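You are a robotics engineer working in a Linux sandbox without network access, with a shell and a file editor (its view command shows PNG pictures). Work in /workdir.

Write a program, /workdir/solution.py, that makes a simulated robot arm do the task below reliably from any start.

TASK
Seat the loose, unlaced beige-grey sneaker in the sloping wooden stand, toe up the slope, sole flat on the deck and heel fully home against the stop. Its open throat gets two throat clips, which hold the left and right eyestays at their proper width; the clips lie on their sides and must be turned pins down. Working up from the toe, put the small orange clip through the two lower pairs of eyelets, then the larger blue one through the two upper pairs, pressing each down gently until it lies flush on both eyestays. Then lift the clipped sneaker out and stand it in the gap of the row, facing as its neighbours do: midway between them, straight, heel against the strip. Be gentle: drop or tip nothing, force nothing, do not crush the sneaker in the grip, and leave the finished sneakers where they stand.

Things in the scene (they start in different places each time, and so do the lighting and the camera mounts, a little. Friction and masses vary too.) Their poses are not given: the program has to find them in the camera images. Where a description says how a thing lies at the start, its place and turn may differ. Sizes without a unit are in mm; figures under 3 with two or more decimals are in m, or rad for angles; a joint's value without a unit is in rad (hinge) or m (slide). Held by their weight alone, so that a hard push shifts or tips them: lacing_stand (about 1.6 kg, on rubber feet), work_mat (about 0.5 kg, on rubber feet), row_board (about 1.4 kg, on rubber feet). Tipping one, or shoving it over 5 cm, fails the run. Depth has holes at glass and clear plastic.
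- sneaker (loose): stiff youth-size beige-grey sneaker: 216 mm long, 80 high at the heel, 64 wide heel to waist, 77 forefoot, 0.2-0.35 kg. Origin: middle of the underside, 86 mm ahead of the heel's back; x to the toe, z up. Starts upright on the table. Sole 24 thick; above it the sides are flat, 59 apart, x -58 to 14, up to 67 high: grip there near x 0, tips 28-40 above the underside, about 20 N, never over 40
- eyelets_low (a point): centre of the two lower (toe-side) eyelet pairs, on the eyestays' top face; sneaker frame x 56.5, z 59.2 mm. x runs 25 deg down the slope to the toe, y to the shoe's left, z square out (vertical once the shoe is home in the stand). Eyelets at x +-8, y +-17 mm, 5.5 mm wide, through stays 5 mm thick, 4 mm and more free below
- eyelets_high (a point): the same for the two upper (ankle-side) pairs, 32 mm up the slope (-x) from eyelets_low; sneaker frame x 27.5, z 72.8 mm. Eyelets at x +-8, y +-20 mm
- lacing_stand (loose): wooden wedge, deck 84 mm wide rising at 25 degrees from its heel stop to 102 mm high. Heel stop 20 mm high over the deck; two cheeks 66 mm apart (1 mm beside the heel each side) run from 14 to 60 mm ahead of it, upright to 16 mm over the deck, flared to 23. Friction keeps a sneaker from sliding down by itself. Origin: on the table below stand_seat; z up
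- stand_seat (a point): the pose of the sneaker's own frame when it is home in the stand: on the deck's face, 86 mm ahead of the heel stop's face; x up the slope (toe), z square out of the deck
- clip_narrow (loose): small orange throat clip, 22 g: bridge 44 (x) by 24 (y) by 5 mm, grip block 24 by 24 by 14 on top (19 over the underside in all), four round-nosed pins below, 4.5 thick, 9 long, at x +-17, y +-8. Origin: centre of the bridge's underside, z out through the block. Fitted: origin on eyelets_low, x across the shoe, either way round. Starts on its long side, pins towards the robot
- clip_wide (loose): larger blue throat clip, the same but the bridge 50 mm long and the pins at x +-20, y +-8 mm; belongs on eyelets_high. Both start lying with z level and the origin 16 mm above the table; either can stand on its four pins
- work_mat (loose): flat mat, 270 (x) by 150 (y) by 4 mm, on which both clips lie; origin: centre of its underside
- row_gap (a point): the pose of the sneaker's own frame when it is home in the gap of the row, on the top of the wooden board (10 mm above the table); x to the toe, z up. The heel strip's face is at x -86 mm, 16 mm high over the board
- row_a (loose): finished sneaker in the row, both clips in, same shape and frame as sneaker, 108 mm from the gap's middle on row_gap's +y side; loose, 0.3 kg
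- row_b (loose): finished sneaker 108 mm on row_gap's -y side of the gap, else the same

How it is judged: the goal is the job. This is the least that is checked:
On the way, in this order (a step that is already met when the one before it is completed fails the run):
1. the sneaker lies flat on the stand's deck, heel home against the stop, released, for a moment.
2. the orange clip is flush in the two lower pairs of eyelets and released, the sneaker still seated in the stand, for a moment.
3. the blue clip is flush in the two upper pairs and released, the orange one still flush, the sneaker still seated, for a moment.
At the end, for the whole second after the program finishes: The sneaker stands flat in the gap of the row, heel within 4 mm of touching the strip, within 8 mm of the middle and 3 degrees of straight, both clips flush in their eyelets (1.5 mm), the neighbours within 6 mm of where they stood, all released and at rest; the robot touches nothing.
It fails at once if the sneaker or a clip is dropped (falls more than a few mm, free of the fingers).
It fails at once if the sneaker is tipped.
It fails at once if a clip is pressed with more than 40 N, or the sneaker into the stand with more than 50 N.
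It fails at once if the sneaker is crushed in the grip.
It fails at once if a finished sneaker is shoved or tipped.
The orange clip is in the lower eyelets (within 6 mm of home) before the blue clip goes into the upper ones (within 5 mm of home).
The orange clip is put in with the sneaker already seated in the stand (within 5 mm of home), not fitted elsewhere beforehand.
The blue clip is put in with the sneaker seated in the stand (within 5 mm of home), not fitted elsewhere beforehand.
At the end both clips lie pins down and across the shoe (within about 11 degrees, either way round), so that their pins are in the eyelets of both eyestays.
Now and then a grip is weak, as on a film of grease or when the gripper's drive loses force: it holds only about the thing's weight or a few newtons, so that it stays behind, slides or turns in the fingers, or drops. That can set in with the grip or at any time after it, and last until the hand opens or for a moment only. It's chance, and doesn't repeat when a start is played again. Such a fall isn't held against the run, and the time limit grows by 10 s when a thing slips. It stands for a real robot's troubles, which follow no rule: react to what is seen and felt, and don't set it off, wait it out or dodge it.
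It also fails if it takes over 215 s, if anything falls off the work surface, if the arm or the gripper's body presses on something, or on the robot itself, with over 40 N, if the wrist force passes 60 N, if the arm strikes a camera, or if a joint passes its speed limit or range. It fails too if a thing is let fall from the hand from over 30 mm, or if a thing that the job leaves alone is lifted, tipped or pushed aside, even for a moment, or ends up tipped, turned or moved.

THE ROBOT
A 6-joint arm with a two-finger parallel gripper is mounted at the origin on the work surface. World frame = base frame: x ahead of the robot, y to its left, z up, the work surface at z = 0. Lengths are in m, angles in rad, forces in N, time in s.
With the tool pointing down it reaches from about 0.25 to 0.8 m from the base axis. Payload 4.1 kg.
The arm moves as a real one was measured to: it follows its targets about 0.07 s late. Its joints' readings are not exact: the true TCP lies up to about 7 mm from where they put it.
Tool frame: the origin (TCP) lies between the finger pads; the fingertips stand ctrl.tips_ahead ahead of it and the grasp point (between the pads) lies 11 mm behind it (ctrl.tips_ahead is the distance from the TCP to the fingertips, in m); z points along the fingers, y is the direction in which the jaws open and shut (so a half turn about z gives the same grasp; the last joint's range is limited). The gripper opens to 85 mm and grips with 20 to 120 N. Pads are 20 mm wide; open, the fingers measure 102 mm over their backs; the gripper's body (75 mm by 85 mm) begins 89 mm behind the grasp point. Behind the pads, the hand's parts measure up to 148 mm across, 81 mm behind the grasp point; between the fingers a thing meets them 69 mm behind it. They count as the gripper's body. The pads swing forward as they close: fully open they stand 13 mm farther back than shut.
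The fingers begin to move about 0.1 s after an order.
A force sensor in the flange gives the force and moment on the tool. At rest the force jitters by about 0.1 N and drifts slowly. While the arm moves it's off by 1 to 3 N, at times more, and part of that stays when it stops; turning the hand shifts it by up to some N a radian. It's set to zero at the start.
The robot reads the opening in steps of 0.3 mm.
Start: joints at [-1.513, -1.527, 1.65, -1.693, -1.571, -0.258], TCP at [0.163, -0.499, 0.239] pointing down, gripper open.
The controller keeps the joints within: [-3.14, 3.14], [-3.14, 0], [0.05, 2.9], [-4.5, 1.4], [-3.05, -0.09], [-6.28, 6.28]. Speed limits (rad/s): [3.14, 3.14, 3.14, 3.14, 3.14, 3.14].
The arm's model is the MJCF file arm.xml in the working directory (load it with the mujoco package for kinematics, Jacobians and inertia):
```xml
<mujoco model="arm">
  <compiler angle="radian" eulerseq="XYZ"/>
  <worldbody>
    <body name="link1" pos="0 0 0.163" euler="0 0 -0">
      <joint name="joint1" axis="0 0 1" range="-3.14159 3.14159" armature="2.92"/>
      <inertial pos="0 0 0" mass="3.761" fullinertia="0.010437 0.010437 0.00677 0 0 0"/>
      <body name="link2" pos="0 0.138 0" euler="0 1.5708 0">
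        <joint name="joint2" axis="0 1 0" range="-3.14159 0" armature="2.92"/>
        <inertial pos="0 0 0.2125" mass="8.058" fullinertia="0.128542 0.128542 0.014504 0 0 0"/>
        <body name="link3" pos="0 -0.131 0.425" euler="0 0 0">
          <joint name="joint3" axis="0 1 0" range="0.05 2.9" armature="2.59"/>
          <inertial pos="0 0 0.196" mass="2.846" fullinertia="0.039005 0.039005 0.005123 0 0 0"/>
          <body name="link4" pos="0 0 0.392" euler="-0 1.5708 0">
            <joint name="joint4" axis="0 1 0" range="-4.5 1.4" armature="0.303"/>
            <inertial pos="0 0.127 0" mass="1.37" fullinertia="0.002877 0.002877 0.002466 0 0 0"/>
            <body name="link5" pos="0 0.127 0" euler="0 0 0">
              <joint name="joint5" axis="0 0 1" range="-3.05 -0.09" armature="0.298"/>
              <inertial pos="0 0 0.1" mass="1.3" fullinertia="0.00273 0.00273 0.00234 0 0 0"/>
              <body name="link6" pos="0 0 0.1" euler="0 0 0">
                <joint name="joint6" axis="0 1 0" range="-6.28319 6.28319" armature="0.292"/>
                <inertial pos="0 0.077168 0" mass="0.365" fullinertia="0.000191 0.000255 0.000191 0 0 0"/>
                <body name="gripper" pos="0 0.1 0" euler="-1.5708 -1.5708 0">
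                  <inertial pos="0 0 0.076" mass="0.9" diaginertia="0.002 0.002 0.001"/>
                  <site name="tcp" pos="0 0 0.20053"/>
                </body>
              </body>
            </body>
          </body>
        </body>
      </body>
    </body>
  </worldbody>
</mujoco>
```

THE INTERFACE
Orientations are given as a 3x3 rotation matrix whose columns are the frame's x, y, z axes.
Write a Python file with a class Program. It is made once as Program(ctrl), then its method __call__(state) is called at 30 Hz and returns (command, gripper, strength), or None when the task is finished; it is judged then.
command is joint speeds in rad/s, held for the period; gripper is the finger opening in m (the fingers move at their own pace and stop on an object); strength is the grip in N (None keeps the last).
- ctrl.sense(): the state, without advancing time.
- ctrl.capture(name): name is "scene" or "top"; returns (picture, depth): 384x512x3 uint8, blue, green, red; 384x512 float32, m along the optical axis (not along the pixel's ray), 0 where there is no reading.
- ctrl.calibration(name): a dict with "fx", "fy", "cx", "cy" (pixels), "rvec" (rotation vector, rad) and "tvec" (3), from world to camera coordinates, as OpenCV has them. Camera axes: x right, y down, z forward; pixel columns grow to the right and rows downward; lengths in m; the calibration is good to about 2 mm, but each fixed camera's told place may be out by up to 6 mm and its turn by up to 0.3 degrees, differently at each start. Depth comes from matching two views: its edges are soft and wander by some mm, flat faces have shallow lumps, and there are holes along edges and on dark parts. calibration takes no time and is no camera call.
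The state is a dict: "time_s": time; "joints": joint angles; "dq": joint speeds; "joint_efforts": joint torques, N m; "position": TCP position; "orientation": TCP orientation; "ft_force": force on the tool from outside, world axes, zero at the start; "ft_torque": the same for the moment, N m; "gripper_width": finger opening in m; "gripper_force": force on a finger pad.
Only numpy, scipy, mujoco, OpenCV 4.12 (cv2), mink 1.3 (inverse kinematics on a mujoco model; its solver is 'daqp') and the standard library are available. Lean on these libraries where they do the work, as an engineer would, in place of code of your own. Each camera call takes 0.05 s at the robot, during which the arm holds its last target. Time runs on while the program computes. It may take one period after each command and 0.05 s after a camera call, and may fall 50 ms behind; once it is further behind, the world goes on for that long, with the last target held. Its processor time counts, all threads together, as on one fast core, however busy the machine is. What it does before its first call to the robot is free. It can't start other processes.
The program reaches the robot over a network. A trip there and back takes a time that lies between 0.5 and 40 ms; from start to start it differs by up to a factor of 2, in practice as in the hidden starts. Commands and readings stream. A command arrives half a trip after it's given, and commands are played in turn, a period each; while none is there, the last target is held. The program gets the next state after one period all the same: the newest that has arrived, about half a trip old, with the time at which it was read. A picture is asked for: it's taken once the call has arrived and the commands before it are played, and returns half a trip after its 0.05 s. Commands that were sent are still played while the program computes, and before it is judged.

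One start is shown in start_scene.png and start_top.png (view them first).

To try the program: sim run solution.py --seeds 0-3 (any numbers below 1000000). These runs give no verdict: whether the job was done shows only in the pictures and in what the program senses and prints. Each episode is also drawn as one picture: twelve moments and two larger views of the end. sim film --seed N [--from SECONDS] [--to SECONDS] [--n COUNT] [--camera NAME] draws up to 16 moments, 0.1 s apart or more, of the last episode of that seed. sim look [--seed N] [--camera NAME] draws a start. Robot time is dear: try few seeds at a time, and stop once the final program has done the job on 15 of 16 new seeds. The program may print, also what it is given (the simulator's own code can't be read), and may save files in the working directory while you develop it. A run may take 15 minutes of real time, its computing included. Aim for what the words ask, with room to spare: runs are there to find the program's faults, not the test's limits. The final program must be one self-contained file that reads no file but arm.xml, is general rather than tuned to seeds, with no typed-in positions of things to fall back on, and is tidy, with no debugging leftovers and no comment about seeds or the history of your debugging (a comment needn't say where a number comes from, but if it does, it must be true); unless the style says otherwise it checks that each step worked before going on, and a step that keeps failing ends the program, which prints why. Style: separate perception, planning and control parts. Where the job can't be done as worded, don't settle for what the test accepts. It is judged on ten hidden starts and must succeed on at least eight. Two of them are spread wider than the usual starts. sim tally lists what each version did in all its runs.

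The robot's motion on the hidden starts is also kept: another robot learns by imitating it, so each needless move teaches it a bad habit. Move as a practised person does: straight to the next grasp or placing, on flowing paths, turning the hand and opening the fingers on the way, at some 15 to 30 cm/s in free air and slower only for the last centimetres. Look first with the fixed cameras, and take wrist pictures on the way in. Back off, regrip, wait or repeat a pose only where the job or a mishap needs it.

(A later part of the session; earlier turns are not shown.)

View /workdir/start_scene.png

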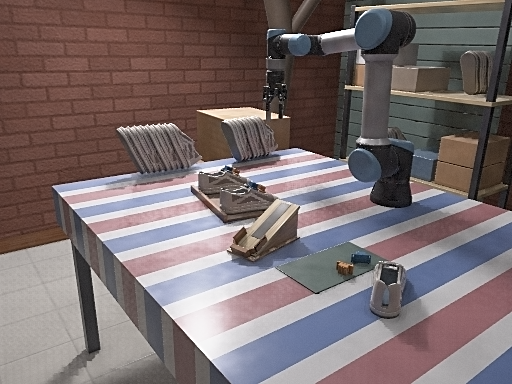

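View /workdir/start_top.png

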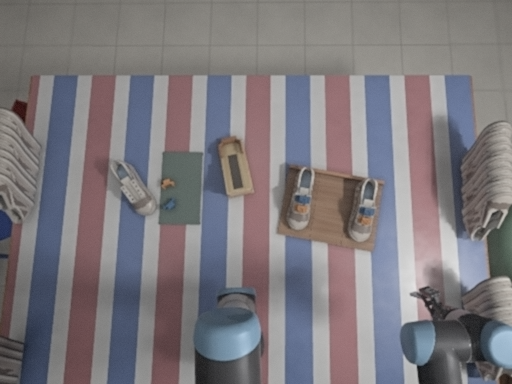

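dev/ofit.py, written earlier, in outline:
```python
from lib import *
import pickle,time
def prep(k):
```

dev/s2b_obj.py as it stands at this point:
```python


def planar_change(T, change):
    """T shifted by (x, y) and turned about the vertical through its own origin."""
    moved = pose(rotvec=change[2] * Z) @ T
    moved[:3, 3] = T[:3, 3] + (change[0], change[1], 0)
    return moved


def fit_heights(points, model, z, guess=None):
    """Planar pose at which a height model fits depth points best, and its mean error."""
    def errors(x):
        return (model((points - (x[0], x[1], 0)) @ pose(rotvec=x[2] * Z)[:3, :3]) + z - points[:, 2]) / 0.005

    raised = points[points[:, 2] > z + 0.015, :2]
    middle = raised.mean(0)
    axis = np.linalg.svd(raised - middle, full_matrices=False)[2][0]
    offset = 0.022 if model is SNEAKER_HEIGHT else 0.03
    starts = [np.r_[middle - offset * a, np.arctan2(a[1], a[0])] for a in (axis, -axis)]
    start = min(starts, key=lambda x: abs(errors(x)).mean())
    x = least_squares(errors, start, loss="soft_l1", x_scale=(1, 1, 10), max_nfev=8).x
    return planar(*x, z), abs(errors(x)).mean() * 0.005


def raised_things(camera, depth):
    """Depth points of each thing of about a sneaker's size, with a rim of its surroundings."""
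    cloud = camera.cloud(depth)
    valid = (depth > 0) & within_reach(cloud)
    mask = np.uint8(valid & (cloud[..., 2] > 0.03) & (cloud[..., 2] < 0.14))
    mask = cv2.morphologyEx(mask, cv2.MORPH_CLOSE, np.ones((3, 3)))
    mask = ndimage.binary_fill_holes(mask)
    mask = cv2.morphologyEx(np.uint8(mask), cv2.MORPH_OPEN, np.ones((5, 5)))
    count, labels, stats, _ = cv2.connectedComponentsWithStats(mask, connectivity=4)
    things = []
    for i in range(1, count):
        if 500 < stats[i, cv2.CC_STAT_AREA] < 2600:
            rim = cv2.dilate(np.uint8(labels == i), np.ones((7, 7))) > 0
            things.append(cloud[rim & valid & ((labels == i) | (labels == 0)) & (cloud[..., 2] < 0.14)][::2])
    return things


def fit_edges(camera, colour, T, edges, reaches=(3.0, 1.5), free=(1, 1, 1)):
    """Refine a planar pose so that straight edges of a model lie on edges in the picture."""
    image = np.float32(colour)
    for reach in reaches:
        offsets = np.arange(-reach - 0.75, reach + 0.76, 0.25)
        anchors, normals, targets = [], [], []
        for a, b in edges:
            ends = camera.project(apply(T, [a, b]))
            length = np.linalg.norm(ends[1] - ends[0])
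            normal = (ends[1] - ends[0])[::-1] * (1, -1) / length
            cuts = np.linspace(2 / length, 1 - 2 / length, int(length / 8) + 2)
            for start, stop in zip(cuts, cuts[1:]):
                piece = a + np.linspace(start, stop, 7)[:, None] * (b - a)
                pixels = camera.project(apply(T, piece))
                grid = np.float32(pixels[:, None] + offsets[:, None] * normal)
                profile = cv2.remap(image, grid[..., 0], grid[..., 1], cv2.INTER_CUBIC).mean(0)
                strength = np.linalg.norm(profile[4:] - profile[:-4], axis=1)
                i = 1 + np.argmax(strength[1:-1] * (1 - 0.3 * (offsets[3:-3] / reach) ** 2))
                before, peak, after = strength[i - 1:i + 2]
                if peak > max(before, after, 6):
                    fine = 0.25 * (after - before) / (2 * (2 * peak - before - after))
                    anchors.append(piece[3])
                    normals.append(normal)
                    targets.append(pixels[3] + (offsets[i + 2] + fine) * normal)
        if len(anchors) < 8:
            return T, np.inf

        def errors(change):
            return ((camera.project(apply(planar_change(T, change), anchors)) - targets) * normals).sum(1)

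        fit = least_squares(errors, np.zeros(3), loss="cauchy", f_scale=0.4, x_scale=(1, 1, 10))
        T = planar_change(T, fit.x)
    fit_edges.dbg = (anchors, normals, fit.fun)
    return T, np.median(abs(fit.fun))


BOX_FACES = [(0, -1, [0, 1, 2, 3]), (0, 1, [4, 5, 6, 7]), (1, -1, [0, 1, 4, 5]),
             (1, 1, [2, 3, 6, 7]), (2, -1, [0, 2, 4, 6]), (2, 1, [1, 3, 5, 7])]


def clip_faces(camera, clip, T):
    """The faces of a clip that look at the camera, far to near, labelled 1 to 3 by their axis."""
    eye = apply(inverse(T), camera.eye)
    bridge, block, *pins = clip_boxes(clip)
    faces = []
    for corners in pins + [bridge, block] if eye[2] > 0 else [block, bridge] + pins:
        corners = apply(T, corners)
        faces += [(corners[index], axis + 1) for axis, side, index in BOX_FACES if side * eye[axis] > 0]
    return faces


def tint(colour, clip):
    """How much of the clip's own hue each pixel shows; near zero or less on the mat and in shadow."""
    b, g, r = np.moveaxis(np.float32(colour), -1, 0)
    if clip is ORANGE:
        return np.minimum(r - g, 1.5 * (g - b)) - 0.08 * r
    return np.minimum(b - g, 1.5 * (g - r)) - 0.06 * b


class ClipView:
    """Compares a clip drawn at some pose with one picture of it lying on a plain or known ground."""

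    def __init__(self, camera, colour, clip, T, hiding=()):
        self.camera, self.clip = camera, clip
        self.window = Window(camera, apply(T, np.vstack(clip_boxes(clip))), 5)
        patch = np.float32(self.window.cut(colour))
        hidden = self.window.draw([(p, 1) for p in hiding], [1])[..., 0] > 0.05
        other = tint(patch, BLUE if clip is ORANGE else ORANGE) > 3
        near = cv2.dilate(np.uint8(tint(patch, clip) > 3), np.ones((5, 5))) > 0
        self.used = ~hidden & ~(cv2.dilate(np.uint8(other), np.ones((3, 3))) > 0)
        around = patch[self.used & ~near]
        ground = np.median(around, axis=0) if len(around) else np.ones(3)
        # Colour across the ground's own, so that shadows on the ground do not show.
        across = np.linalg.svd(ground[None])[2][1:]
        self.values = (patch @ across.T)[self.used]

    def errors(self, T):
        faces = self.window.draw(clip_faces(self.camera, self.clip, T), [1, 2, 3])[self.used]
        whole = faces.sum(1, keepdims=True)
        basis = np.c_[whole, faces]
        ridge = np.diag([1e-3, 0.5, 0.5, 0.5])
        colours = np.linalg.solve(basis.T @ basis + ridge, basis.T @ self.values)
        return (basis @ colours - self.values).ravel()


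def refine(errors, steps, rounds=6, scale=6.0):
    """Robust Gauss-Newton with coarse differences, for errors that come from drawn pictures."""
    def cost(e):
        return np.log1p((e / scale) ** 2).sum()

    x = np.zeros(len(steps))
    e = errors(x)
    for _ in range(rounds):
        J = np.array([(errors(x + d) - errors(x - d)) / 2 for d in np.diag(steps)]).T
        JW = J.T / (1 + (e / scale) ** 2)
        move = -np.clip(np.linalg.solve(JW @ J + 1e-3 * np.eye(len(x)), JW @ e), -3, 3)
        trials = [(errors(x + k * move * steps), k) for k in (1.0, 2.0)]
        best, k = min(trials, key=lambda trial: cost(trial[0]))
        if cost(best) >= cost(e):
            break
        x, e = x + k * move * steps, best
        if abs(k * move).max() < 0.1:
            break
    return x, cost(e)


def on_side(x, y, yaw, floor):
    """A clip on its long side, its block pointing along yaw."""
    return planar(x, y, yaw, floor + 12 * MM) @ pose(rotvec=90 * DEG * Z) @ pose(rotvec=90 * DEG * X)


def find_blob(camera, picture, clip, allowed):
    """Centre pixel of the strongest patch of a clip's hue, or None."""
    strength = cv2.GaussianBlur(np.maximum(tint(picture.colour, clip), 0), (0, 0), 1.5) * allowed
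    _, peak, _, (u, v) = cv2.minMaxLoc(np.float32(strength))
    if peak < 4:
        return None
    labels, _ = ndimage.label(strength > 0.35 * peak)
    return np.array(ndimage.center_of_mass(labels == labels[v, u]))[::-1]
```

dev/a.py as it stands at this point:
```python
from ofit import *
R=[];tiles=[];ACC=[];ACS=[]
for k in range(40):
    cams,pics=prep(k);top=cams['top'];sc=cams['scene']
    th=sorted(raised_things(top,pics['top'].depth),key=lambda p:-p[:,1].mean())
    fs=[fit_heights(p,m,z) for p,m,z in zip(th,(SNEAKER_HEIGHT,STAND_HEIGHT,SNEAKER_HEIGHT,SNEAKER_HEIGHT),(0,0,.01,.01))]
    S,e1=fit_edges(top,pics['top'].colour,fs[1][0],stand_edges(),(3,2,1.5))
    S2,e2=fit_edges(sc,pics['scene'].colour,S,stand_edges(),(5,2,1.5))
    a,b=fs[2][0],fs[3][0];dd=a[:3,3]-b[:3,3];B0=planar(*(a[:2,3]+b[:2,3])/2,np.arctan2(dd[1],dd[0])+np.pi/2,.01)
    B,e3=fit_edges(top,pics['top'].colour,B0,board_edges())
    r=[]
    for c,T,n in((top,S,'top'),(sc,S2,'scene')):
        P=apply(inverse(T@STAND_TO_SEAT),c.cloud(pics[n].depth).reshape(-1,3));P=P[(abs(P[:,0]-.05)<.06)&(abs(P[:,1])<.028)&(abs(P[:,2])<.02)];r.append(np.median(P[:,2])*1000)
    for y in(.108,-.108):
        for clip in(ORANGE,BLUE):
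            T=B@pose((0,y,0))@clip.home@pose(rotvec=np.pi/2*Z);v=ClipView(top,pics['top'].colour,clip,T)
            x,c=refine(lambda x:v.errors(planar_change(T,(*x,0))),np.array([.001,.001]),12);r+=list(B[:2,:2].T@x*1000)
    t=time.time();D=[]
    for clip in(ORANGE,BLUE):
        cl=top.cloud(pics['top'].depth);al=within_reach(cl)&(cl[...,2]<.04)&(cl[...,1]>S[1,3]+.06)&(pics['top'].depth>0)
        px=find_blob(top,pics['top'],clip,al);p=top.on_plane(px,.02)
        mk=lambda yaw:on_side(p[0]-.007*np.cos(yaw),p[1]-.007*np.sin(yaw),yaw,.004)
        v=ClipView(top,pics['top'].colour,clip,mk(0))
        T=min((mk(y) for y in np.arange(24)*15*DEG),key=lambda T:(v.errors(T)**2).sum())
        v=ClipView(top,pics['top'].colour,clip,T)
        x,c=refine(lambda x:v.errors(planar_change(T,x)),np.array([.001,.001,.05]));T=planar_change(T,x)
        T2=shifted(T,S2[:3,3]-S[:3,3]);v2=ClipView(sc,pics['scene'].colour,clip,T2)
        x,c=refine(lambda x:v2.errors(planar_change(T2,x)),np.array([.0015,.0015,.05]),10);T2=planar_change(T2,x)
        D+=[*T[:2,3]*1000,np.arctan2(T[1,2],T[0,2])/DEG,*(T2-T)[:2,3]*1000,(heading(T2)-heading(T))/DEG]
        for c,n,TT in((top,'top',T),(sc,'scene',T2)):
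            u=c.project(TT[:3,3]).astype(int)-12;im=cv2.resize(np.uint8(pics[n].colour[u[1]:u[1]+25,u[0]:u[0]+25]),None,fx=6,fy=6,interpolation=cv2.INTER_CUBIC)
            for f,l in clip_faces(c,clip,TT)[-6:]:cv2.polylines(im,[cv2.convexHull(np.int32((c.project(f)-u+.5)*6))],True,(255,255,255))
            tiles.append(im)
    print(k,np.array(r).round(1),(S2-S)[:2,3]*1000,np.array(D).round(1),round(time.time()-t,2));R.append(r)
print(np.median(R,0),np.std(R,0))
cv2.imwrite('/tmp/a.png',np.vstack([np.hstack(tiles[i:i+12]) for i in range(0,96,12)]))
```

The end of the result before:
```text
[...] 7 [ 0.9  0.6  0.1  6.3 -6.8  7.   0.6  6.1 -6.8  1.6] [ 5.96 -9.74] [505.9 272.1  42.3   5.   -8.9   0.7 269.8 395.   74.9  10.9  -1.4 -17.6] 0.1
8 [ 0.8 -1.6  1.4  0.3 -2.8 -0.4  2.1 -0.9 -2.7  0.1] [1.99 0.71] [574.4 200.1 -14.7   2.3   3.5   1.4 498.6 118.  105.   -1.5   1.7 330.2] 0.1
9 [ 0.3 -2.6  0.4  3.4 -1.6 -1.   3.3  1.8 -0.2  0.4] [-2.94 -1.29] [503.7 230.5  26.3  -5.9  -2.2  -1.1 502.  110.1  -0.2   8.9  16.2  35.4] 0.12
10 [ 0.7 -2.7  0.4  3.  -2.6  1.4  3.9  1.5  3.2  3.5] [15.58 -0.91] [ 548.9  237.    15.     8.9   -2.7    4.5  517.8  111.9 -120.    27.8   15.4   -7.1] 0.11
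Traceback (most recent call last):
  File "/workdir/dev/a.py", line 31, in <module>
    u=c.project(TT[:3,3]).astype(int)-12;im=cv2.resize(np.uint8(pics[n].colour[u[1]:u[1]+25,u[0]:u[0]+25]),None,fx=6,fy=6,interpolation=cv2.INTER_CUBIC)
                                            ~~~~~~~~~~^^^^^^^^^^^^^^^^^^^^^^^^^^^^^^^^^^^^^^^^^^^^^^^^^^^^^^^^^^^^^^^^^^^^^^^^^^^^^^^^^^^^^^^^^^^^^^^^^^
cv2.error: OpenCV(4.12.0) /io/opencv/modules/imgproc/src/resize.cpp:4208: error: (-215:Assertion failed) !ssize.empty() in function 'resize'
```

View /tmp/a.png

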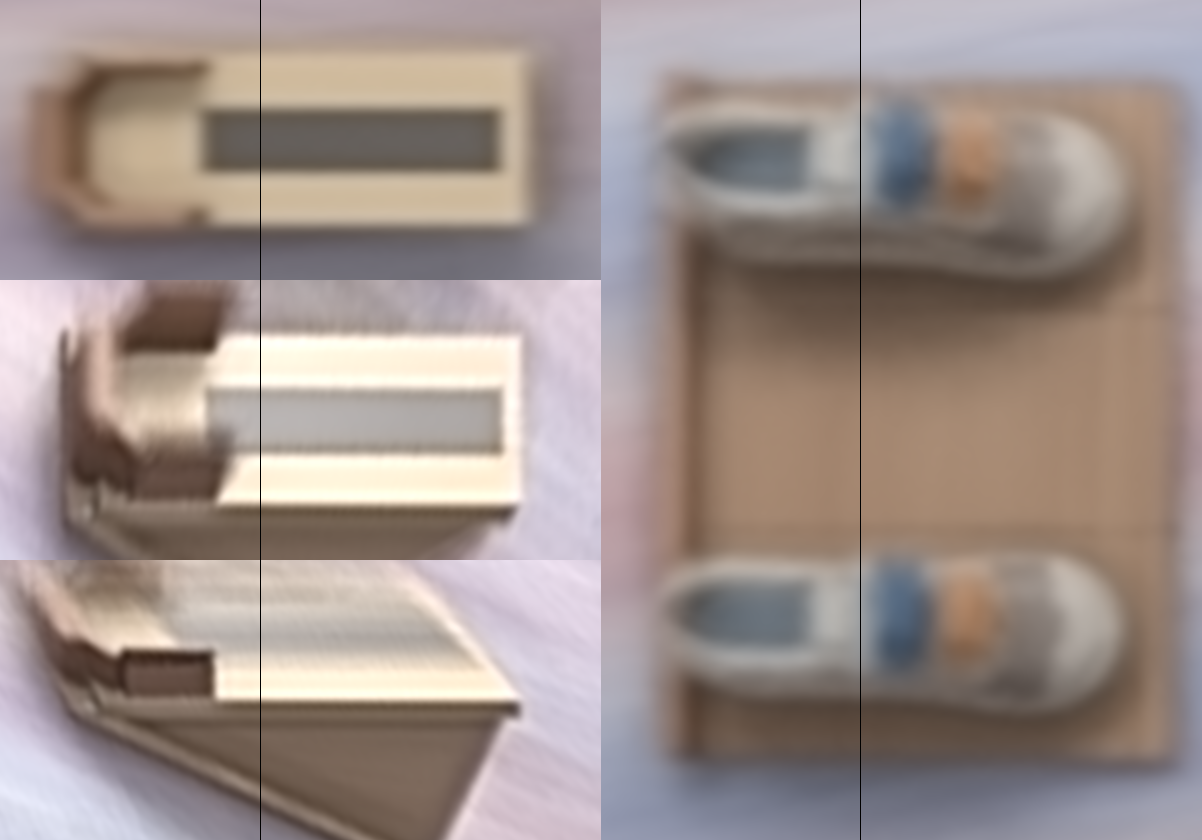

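```bash
cd /workdir/dev; cat > a.py <<'E'
from ofit import *
# stripe edges in plane coordinates from both cameras
for k in (0,2,4,6):
    cams,pics=prep(k)
    for n in cams:
        c=cams[n];print(k,n)
        for x in(.16,.24,.76,.82):
            y=np.arange(-.55,.7,.0005);P=np.stack(np.broadcast_arrays(np.linspace(x-.015,x+.015,12)[:,None],y[None],0),-1);uv=np.float32(c.project(P))
            pr=cv2.remap(np.float32(pics[n].colour),uv[...,0],uv[...,1],cv2.INTER_CUBIC).mean(0).mean(1);g=abs(ndimage.gaussian_filter1d(pr,5,order=1))
            i=[j for j in range(20,len(g)-20) if g[j]==g[max(0,j-30):j+30].max() and g[j]>.8]
            print('  ',x,(y[i]*1000).round(1))
cams,pics=prep(0)
for n in cams:
  for p in([.5824,.2319,.028],[.5,.205,.028],[.45,.23,.004],[.511,.112,0],[.3,.03,0]):
    u=cams[n].project(np.array(p)).round().astype(int);print(n,pics[n].colour[u[1],u[0]])
E
python a.py
```

```text
0 scene
   0.16 [-539.5 -446.  -389.5 -296.5 -240.  -147.   -90.5    3.    58.5  153.   208.5  302.5  358.   452.5  507.5  527.5]
   0.24 [-540.  -446.5 -391.  -296.5 -240.5 -146.5  -91.     3.5   58.5  152.5  208.   302.5  358.   452.5  507.5  560.5]
   0.76 [-540.  -447.5 -391.  -297.5 -241.5 -147.5  -92.     2.5   58.   152.   207.5  302.   357.   452.   507.   601.5  628. ]
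   0.82 [-447.5 -391.  -297.5 -241.5 -147.5  -92.     2.5   58.   152.   207.5  302.   357.5  451.5  506.5  586.5]
0 top
   0.16 [-536.  -442.5 -386.5 -293.  -237.  -143.5  -88.   -39.    59.    89.   155.5  211.5  305.   361.   454.5  510.5  604.   660. ]
   0.24 [-536.5 -443.  -386.5 -294.  -237.5 -144.   -87.5    5.    61.5  155.   211.5  304.   360.5  454.   510.   603.5  660. ]
   0.76 [-537.5 -445.  -388.5 -296.5 -239.5 -146.5  -90.     3.5   60.   152.5  208.5  302.   358.5  451.5  508.   601.   657.5]
   0.82 [-538.  -445.5 -389.  -296.  -240.  -146.5  -89.5    2.5   59.5  153.   209.   302.   358.5  451.   507.5  601.   657.5]
2 scene
   0.16 [-532.5 -442.5 -386.  -292.  -235.5 -142.5  -87.     7.5   63.   157.   212.5  306.5  362.   456.5  511.5  546.5]
   0.24 [-535.5 -440.5 -385.5 -292.  -236.  -176.  -141.5 -103.5  -78.5    7.    63.5  157.   212.5  306.5  362.   456.5  511.5  578.5]
   0.76 [-534.5 -442.5 -385.5 -292.  -235.5 -142.5  -86.5    8.    62.5  157.   212.5  307.   362.5  456.5  512.   606. ]
   0.82 [-442.5 -236.  -142.5  -86.5    7.5   63.   157.   212.5  307.   362.   456.5  512.   565. ]
2 top
   0.16 [-536.  -443.  -387.  -293.5 -237.  -145.   -88.5  -45.5   60.    89.5  153.5  209.5  303.5  359.5  452.   508.5  602.   658. ]
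   0.24 [-536.  -443.  -387.  -294.  -237.5 -144.5  -88.     4.5   61.   153.5  210.   302.5  359.   452.   508.   601.5  657.5]
   0.76 [-538.  -445.  -388.5 -296.  -239.5 -146.   -90.     2.5   59.   151.5  208.   301.5  357.5  450.   506.5  599.5  655.5]
   0.82 [-538.  -445.5 -388.5 -296.5 -239.5 -147.   -90.5    2.    59.   151.   208.   300.5  357.   449.5  506.5  599.5  655.5]
4 scene
   0.16 [-533.  -441.5 -385.  -293.5 -263.  -227.  -201.5 -142.5  -86.5    7.5   63.   157.   212.   306.5  362.   456.   511.5  530. ]
   0.24 [-533.5 -440.5 -385.  -292.5 -230.5 -198.  -171.5 -124.5 -107.   -87.     7.5   62.5  156.5  212.   306.5  361.5  456.   511.5  565.5]
   0.76 [-534.  -442.5 -293.  -236.  -209.5 -143.   -87.     6.5   62.   156.5  211.5  306.   361.5  456.   511.   612.5]
   0.82 [-293.  -236.  -142.5  -87.5    6.5   62.   156.5  211.5  306.   361.   456.   511.   566.5]
4 top
   0.16 [-539.  -445.5 -389.5 -295.5 -239.5 -145.5  -89.5  -47.    90.   153.5  210.   303.5  359.5  453.5  510.   603.5  659.5]
   0.24 [-539.  -445.5 -389.5 -296.  -239.  -146.   -89.5    4.    60.5  154.   210.5  303.5  360.   453.   509.5  603.   659.5]
   0.76 [-539.5 -446.5 -390.  -297.5 -240.  -147.   -91.     2.5   60.   152.5  209.   302.5  359.   452.5  509.   602.5  658.5]
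   0.82 [-539.5 -447.  -389.5 -296.5 -240.5 -147.5  -91.     2.5   59.   152.5  209.5  302.5  359.   452.5  508.5  602.   658.5]
6 scene
   0.16 [-535.5 -442.  -385.5 -293.  -236.5 -179.  -146.5 -106.5  -78.5    7.    62.5  156.5  212.   306.5  362.   456.5  511.5  545. ]
   0.24 [-535.  -442.5 -386.5 -293.5 -236.5 -144.5 -111.5  -72.   -46.     8.5   62.5  156.5  212.   306.5  362.   456.   511.5  580. ]
   0.76 [-535.  -443.  -385.5 -292.5 -236.  -142.5  -87.     7.5   62.5  157.   212.   306.5  361.5  456.   511.5  606.   641. ]
   0.82 [-534.5 -442.  -385.5 -292.5 -236.  -142.5  -87.     7.    63.   157.   212.   306.5  361.5  456.   511.5  610.5]
6 top
   0.16 [-447.5 -391.  -298.  -241.  -147.5  -91.5  -44.    56.5   83.5  151.5  208.   302.   358.   451.   507.5  601.5  657.5]
   0.24 [-447.  -391.  -297.5 -241.  -148.   -91.5    2.    58.5  151.5  208.   301.5  358.   451.   507.5  601.   657.5]
   0.76 [-449.  -391.5 -299.  -242.  -149.5  -92.5    1.    57.   151.   207.5  300.   357.   450.   506.   600.   656.5]
   0.82 [-448.  -392.  -299.  -242.  -149.5  -92.     0.5   58.   150.5  207.5  300.5  357.   449.5  506.5  600.   656. ]
scene [133. 158. 187.]
scene [110.5  93.5  73.5]
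scene [109. 113. 100.]
scene [144. 111.  99.]
scene [199.5 198.  198.5]
top [ 79.   98.  120.5]
top [96.5 78.  58.5]
top [83. 87. 77.]
top [112.5  87.5  76.5]
top [150.  150.  148.5]
```

```bash
cd /workdir/dev; python - <<'E'
s=open('s2b_obj.py').read()
s=s.replace("return np.minimum(b - g, 1.5 * (g - r)) - 0.06 * b","return np.minimum(1.5 * (b - g), 2.5 * (g - r) - 0.6 * (b - g) - 0.15 * g) - 0.06 * b")
open('s2b_obj.py','w').write(s)
E
cat s1_geom.py s2_cam.py s2b_obj.py s3_arm.py > lib.py;cat > a.py <<'E'
from ofit import *
tiles=[];RS=[]
for k in range(40):
    cams,pics=prep(k);top=cams['top'];sc=cams['scene']
    th=sorted(raised_things(top,pics['top'].depth),key=lambda p:-p[:,1].mean())
    S0=fit_heights(th[1],STAND_HEIGHT,0)[0]
    S,e1=fit_edges(top,pics['top'].colour,S0,stand_edges(),(3,2,1.5))
    St,e1=fit_edges(top,pics['top'].colour,S0,stand_edges()[:4],(3,2,1.5))
    S2,e2=fit_edges(sc,pics['scene'].colour,S,stand_edges(),(5,2,1.5))
    def f(x):
        pass
    RS.append([heading(S)/DEG%360,S[0,3],S[1,3],rel(S,St)[2],rel(S,S2)[2]]);print(k,np.array(RS[-1]))
    if k<6:
      for c,n,TT in((top,'top',S),(sc,'scene',S2)):
        u=c.project(TT[:3,3]+[0,0,.05]).astype(int)-45;im=cv2.resize(np.uint8(pics[n].colour[u[1]:u[1]+90,u[0]:u[0]+90]),None,fx=5,fy=5,interpolation=cv2.INTER_CUBIC)
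        for e in stand_edges():cv2.polylines(im,[np.int32((c.project(apply(TT,e))-u+.5)*5)],False,(0,0,255))
        tiles.append(im)
cv2.imwrite('/tmp/a.png',np.vstack([np.hstack(tiles[i:i+4]) for i in range(0,12,4)]))
E
python a.py
```

View /tmp/a.png

```text
0 [185.96   0.64  -0.04   0.28  -0.22]
1 [192.7    0.49  -0.11   0.16  -0.52]
2 [170.59   0.54   0.04   0.25  -1.2 ]
3 [186.27   0.44  -0.08   0.07  -0.37]
4 [167.61   0.47  -0.06  -0.31  -2.21]
5 [168.4    0.5    0.1   -0.12  -1.82]
6 [176.57   0.45   0.05  -0.19  -0.92]
7 [194.43   0.64  -0.08  -0.44  -0.89]
8 [189.38   0.63   0.04  -0.07  -1.27]
9 [169.83   0.6   -0.05  -0.41  -1.23]
10 [169.99   0.54  -0.05  -0.6   -1.06]
11 [176.87   0.55   0.02  -0.15  -1.31]
12 [185.31   0.67   0.03  -0.05  -1.02]
13 [175.74   0.62  -0.04  -0.16  -1.67]
14 [169.14   0.47   0.09  -0.04  -1.28]
15 [165.85   0.51   0.07  -0.15  -1.51]
16 [193.14   0.64   0.06   0.14  -0.81]
17 [182.31   0.68   0.01   0.27  -1.36]
18 [184.68   0.62   0.05  -0.18  -1.03]
19 [181.62   0.6    0.04   0.01  -1.61]
20 [168.92   0.61  -0.09   0.09  -0.89]
21 [171.14   0.61  -0.05  -0.24  -1.94]
22 [191.16   0.56  -0.09  -0.27  -1.04]
23 [171.57   0.54   0.06   0.18  -0.7 ]
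24 [175.31   0.6    0.03   0.11  -0.62]
25 [191.1    0.47   0.03   0.08  -0.29]
26 [177.77   0.62   0.06  -0.05  -1.16]
27 [168.08   0.61  -0.03  -0.01  -1.99]
28 [177.38   0.57  -0.13  -0.45  -1.47]
29 [193.16   0.6    0.09   0.    -0.78]
30 [174.54   0.58  -0.12  -0.19  -1.72]
31 [183.36   0.43  -0.05   0.19  -0.85]
32 [180.61   0.6   -0.08   0.26  -0.75]
33 [185.37   0.62   0.05   0.04  -1.44]
34 [191.69   0.62  -0.02  -0.27  -0.92]
35 [169.12   0.51  -0.04   0.09  -1.94]
36 [175.91   0.56  -0.05  -0.28  -1.58]
37 [183.94   0.6    0.09  -0.27  -1.35]
38 [194.11   0.58   0.03  -0.07  -1.1 ]
39 [172.13   0.44  -0.06   0.03  -1.38]
```

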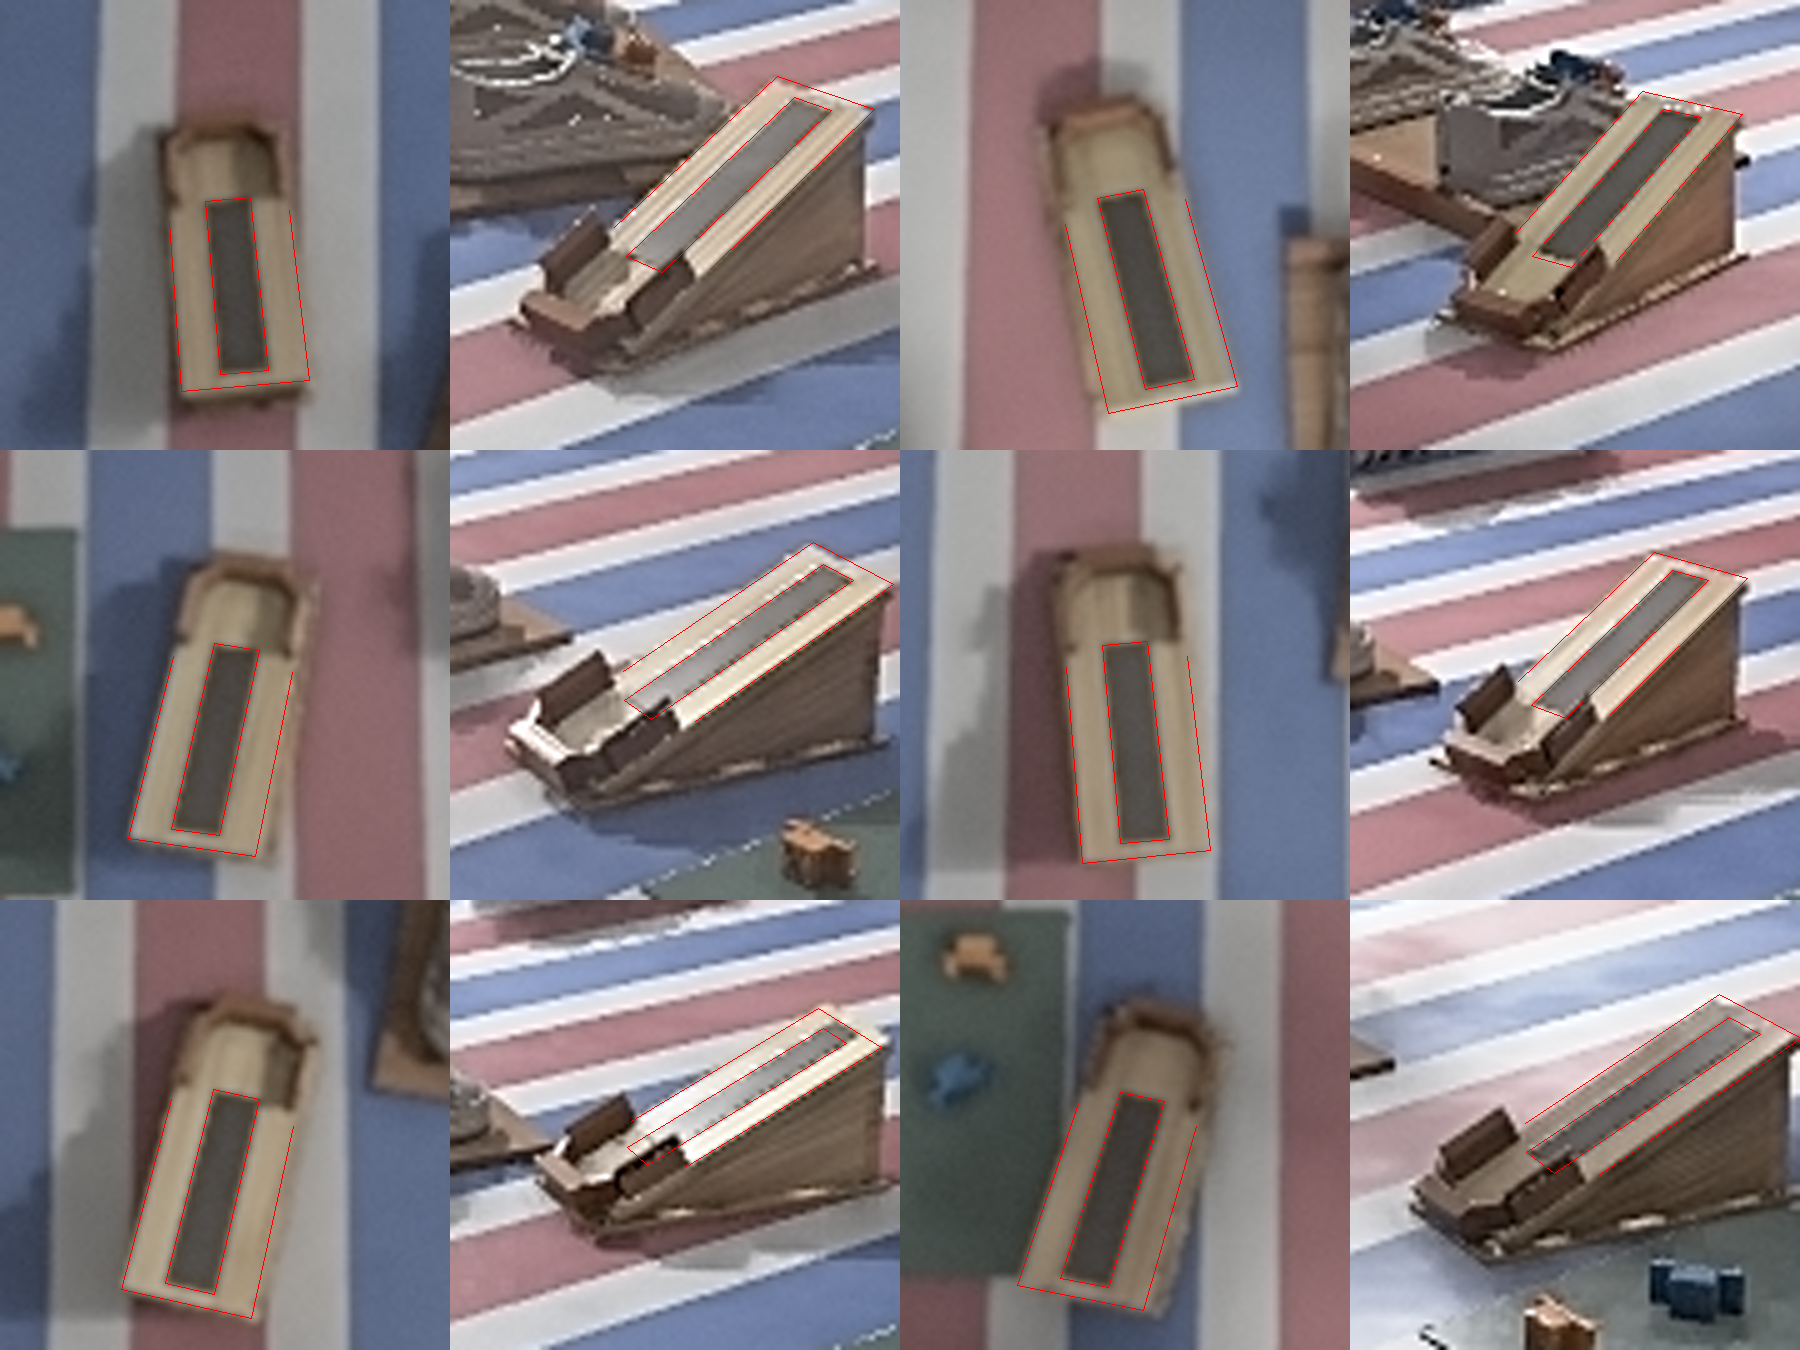

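```bash
cd /workdir/dev; cat >> s2b_obj.py <<'E'


MAT_EDGES = rectangle((-135, 135), (-75, 75), 0)


def find_mat(camera, picture):
    """Pose of the mat's top face, or None."""
    b, g, r = np.moveaxis(cv2.GaussianBlur(np.float32(picture.colour), (0, 0), 1), -1, 0)
    cloud = camera.cloud(picture.depth)
    green = (g - np.maximum(b, r) > 1 + 0.012 * g) & (within_reach(cloud) | (picture.depth == 0))
    green = cv2.morphologyEx(np.uint8(green), cv2.MORPH_OPEN, np.ones((3, 3)))
    outlines = cv2.findContours(green, cv2.RETR_EXTERNAL, cv2.CHAIN_APPROX_SIMPLE)[0]
    if not outlines:
        return None
    corners = [camera.on_plane(pixel, MAT_TOP)[:2] for pixel in max(outlines, key=cv2.contourArea)[:, 0]]
    centre, size, angle = cv2.minAreaRect(np.float32(corners))
    return planar(*centre, (angle + 90 * (size[1] > size[0])) * DEG, MAT_TOP)
E
cat s1_geom.py s2_cam.py s2b_obj.py s3_arm.py > lib.py;cat > a.py <<'E'
from ofit import *
R=[];tiles=[]
for k in range(40):
    cams,pics=prep(k);top=cams['top'];sc=cams['scene']
    th=sorted(raised_things(top,pics['top'].depth),key=lambda p:-p[:,1].mean())
    S,e1=fit_edges(top,pics['top'].colour,fit_heights(th[1],STAND_HEIGHT,0)[0],stand_edges(),(3,2,1.5))
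    M0=find_mat(top,pics['top']);M,em=fit_edges(top,pics['top'].colour,M0,MAT_EDGES,(2.5,1.5));M2,em2=fit_edges(sc,pics['scene'].colour,M,MAT_EDGES,(5,2.5,1.5))
    sc.T=M@inverse(M2)@sc.T
    S2,e2=fit_edges(sc,pics['scene'].colour,S,stand_edges(),(2,1.5))
    r=[*rel(M,M2),*rel(S,S2)]
    for c,T,n in((top,S,'top'),(sc,S,'scene')):
        P=apply(inverse(T@STAND_TO_SEAT),c.cloud(pics[n].depth).reshape(-1,3));P=P[(abs(P[:,0]-.05)<.06)&(abs(P[:,1])<.026)&(abs(P[:,2])<.02)];f=np.polyfit(P[:,0]-.05,P[:,2],1);r+=[f[0]/DEG,f[1]*1000]
    t=time.time();D=[]
    for clip in(ORANGE,BLUE):
        cl=top.cloud(pics['top'].depth);lo=apply(inverse(M),cl);al=(abs(lo[...,0])<.15)&(abs(lo[...,1])<.09)&(cl[...,2]<.04)
        px=find_blob(top,pics['top'],clip,al);p=top.on_plane(px,.02)
        mk=lambda yaw:on_side(p[0]-.007*np.cos(yaw),p[1]-.007*np.sin(yaw),yaw,.004)
        v=ClipView(top,pics['top'].colour,clip,mk(0));v2=ClipView(sc,pics['scene'].colour,clip,mk(0))
        T=min((mk(y) for y in np.arange(24)*15*DEG),key=lambda T:(v.errors(T)**2).sum()+(v2.errors(T)**2).sum())
        x,c=refine(lambda x:v.errors(planar_change(T,x)),np.array([.001,.001,.05]));T1=planar_change(T,x)
        x,c=refine(lambda x:v2.errors(planar_change(T,x)),np.array([.0015,.0015,.05]),10);T2=planar_change(T,x)
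        D+=[*T1[:2,3]*1000,np.arctan2(T1[1,2],T1[0,2])/DEG,*(T2-T1)[:2,3]*1000,(heading(T2)-heading(T1))/DEG]
        for c,n,TT in((top,'top',T1),(sc,'scene',T2)):
            u=c.project(TT[:3,3]).astype(int)-12;im=cv2.resize(np.uint8(pics[n].colour[u[1]:u[1]+25,u[0]:u[0]+25]),None,fx=6,fy=6,interpolation=cv2.INTER_CUBIC)
            for b in clip_boxes(clip)[:2]:cv2.polylines(im,[cv2.convexHull(np.int32((c.project(apply(TT,b))-u+.5)*6))],True,(255,255,255))
            tiles.append(im)
    print(k,np.array(r).round(1),np.array(D).round(1),round(time.time()-t,2));R.append(r+D)
print(np.median(R,0),np.std(R,0),sep='\n')
cv2.imwrite('/tmp/a.png',np.vstack([np.hstack(tiles[i:i+12]) for i in range(0,96,12)]))
E
python a.py
```

View /tmp/a.png

```text
0 [-3.3 -1.4  0.4  5.   2.3 -0.6 -0.7 -0.3 -0.4 -1.5] [582.4 231.9 -32.1  -1.9  -0.1   2.1 500.5 201.   37.5  -8.1 -10.5 -16.1] 0.12
1 [11.4  3.1 -0.1 -1.1  1.  -0.6 -1.   0.8  1.2 -1.3] [591.2 233.6  15.   -0.9  -1.2   0.5 438.9 224.6 118.6  -0.1  -2.9   1.5] 0.09
2 [ 6.8  7.2 -0.1  2.3  3.7 -1.2 -1.5  0.2  0.6 -1.6] [584.4 207.3   0.8  -2.6  -1.5   0.6 503.  216.  129.4  -1.7  -0.3   9.8] 0.11
3 [-1.  -1.3  0.1  3.9  3.5 -0.5 -2.1  0.9  4.2  0.2] [ 431.8  270.9   25.    -5.2   -2.8    0.6  544.6  235.3 -111.6   -6.4   -6.2    2.7] 0.14
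4 [-0.5  6.   0.2  3.2  3.3 -2.  -0.2  0.9 -0.1 -2.6] [644.5 228.7  -1.7  -3.7  -1.8  -1.  445.3 242.   43.4  -3.1  -3.   -5.9] 0.11
5 [ 7.   4.   0.   1.8  8.3 -1.2 -1.1  2.1 -1.5  0.1] [625.5 222.2  -5.4  -2.8  -3.1   1.3 537.  230.7  31.2  -2.8  -6.1   1.9] 0.11
6 [ 8.2  9.4  0.1 -0.4  2.8 -1.  -1.6  0.8 -1.1 -1.3] [548.8 196.1 -17.2  -2.3  -0.2   3.4 443.2 232.2  20.9  -1.7  -4.6  -8.8] 0.11
7 [ 7.4 -4.8  0.2  4.1  4.7 -1.1  0.5  1.  -0.6 -1.1] [ 506.   272.1   43.4   -1.1   -3.2    7.2  484.   211.2 -171.7  -12.2  -15.9    7.6] 0.14
8 [ 2.9  5.5 -0.3  0.8  4.3 -1.   0.   0.9 -1.  -2.1] [574.4 200.1 -14.5  -0.5  -1.8   3.2 479.3 242.1  11.5  -2.7  -5.5  -2.3] 0.12
9 [ 3.7 -1.5  0.2 -2.7  1.5 -1.6 -1.5  0.5 -0.9 -2.5] [503.3 230.4  27.4  -1.7  -3.2   2.1 581.4 269.   16.2  -2.9  -4.3  -3. ] 0.12
10 [-13.   -0.9  -0.1  -2.7   1.6  -1.   -1.6   0.9  -2.4  -1.7] [ 548.9  237.    15.    -4.    -3.1    1.6  493.1  196.1 -104.5  -15.4  -17.6    8.3] 0.13
11 [ 2.5 -9.5  0.1 -2.4  1.4 -1.6 -1.   1.1 -1.3 -0.2] [ 572.1  232.7  -17.9   -1.5   -2.2    2.4  495.3  262.  -106.8   -2.7   -5.7    0.4] 0.11
12 [ 2.2 -3.7 -0.2  1.9  2.5 -0.9 -0.   1.   0.4 -1.8] [ 435.9  240.1  -44.7   -0.3   -0.9    1.5  503.2  204.3 -150.3  -17.7  -29.9  -10.7] 0.11
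13 [-6.8  4.2  0.6 -0.7  0.6 -2.5 -2.1  1.3 -1.4 -0.7] [564.  269.4  13.2  -0.1  -2.2  -2.  530.  194.6 -24.5  -6.5  -6.4 -11.6] 0.1
14 [ 5.4  3.4 -0.6 -6.7  2.  -0.7  0.2  1.  -1.9  1.2] [500.1 262.4  24.8  -3.9  -4.5   1.2 617.5 255.6 -27.4  -5.8  -3.6   1.2] 0.11
15 [ 0.5  5.  -0.2  1.1  4.  -1.1 -1.1  0.9 -0.1 -0.6] [585.5 227.8   0.5  -4.1  -3.8  -1.7 469.8 198.5 105.  -14.4 -14.6  11.6] 0.12
16 [-9.3 -7.8 -0.2 -4.8  1.9 -0.7 -3.   0.8 -2.2  0.7] [ 441.2  268.    -1.5   -5.2   -6.2   -7.5  630.2  262.8 -137.    -1.6   -3.8   10.4] 0.11
17 [-3.8  4.1 -0.2 -7.9  2.2 -1.3 -0.8  2.5 -0.7  0.8] [436.2 223.6  33.   -1.9  -2.7  -2.7 553.  186.4  75.3  -9.4 -17.9 -12.5] 0.11
18 [-10.6  -2.4   0.    0.9   1.7  -0.9  -2.3   2.   -0.7  -2.1] [630.4 252.1   6.6  -5.4  -2.9   8.3 585.7 195.1 106.8   2.2   0.3  23. ] 0.12
19 [-0.5 -0.8  0.1  7.5  6.5 -1.4 -0.2  0.7 -1.7 -1.1] [469.1 267.5  -4.   -5.6  -1.4   3.6 530.3 213.4 136.5  -5.6  -5.2   8.7] 0.12
20 [ 0.2  2.1  0.7  5.5  4.6 -1.4 -1.5  1.6 -1.7 -4. ] [ 593.7  255.2   26.2   -2.2   -2.9   -3.2  523.6  194.9 -111.3   -1.    -3.1    2. ] 0.12
21 [-1.8  2.9 -0.3  2.3  3.9 -1.  -1.6  1.2 -1.1 -2. ] [484.4 214.4  -0.   -2.1  -0.9   1.8 596.2 239.3  73.4  -3.5  -3.3   2.8] 0.1
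22 [ -4.4 -11.    0.1  -4.3  -0.   -1.   -1.4   0.9   0.2  -1.4] [ 418.   237.5  -14.7    3.8   -0.4    7.2  510.1  273.  -178.5   -3.8   -3.8   -1.5] 0.11
23 [  0.6 -10.   -0.    1.3   2.6  -0.7  -2.    0.8  -2.2   0.8] [608.6 216.6  -5.3  -1.5  -1.4   4.5 529.5 209.1  70.1  -5.1  -5.5   8.8] 0.11
24 [-8.3 -4.3  0.1 -0.9  2.6 -0.6 -0.5  0.9 -0.2 -0.7] [498.7 241.1 -30.   -0.7  -1.5   0.  578.7 260.1 -90.   -3.8  -5.3   3.1] 0.09
25 [-7.9 -2.6 -0.1  3.5  2.  -0.5 -0.8  0.4 -3.  -3.6] [434.2 222.5  30.4  -2.7  -3.    2.1 560.  255.7  60.9  -3.6  -3.2   3.8] 0.11
26 [ 2.2  1.6  0.2  0.8  2.3 -1.3 -2.1 -0.3 -1.8 -2.4] [533.8 253.9 -10.9  -4.4  -2.4   1.8 609.1 242.1 -87.8  -4.6  -4.4   7.3] 0.13
27 [-0.8  2.2 -0.4 -3.2  2.  -1.6 -0.5 -0.  -0.8 -1.1] [497.  221.5  -3.1  -1.7  -3.8  -3.6 588.6 259.6 -30.1  -3.8  -3.6  -4.6] 0.12
28 [ 5.8  1.2  0.1 -0.3 -0.3 -1.7 -0.2  0.2  0.3 -3.8] [424.1 231.1   1.5  -4.   -2.   -1.8 512.  250.2 -30.3  -5.2  -3.5   2.6] 0.13
29 [ 8.3  3.8 -0.9  2.5  2.8  0.1 -0.6  1.8 -1.5 -1.6] [ 453.7  205.3    1.1   -2.    -0.5   -1.5  583.6  238.7   88.9   -1.4   -0.6 -357.4] 0.1
30 [ -9.2 -11.5  -0.5  -3.8   1.4  -1.3  -0.8   0.3   0.1  -1.2] [573.2 205.9 -32.3  -1.1   0.2   9.  467.6 273.6 106.   -0.6  -1.5  -0.1] 0.11
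31 [-6.2 -1.7  0.2  3.7  2.1 -0.9 -0.8  0.  -2.8 -0.7] [627.6 265.4  13.1  -3.6  -3.5   2.  572.7 195.9 119.5 -10.3 -13.    3.8] 0.12
32 [-0.6 -4.6  0.3 -1.   0.9 -1.1 -1.3  2.1 -2.8 -0.4] [525.2 238.3 -19.1  -2.3  -1.2   2.5 632.3 277.1 135.    0.    0.    0. ] 0.09
33 [-0.3 -1.8  0.2  2.9  2.9 -1.4 -1.1  0.6  1.8 -1.1] [559.1 212.8  14.4  -1.   -0.8   0.4 596.3 277.9  17.1  -3.3  -2.9  -3.4] 0.11
34 [-9.9 -3.1  0.   0.8  2.6 -0.9 -1.1  0.7 -1.  -0.3] [562.2 234.8  -2.2  -1.6  -2.9   1.5 495.1 248.7 -51.5   0.3  -2.2   7.2] 0.1
35 [-3.4 -0.3 -0.3 -1.8  3.4  0.2 -0.2  1.3 -0.7 -2. ] [433.7 241.    0.   -4.3  -3.6  -0.9 588.3 254.2 -60.6  -2.6  -3.5   2.6] 0.12
36 [  0.5 -11.3  -0.4  -0.9   2.1  -1.1   0.1   1.7  -0.9  -2.6] [627.9 198.6 -20.7  -2.6   1.1   4.8 579.3 261.3 123.9  -3.6  -3.   -0.5] 0.11
37 [-0.1 12.2 -0.4  2.9  4.8 -1.   0.1  0.8 -0.5 -2.6] [ 641.1  195.1   22.3   -2.    -3.5    2.3  542.1  237.7 -109.3   -6.    -7.2    6.7] 0.13
38 [ 1.2  2.2 -0.4 -3.3  0.5 -0.7 -1.4  0.6  0.2 -1.6] [437.  255.9  47.2  -4.1  -2.2   0.8 536.5 226.4 123.8  -3.9  -2.8   0.4] 0.1
39 [-9.5 -7.   0.   1.4  1.9 -1.2 -1.7  0.7  0.6 -2.6] [619.1 241.6  -8.1  -2.1  -1.7   5.7 559.  245.  117.5  -0.9  -1.7   0.7] 0.1
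[ -0.43  -0.87   0.01   0.84   2.31  -1.05  -1.05   0.88  -0.82  -1.38 548.87 233.18   0.02  -2.13  -2.22   1.55 536.77 239.    19.01  -3.63  -3.84   1.71]
[ 5.94  5.64  0.31  3.31  1.65  0.5   0.78  0.63  1.34  1.21 71.65 22.06 20.8   1.78  1.41  3.27 51.82 26.92 97.23  4.3   5.9  56.5 ]
```

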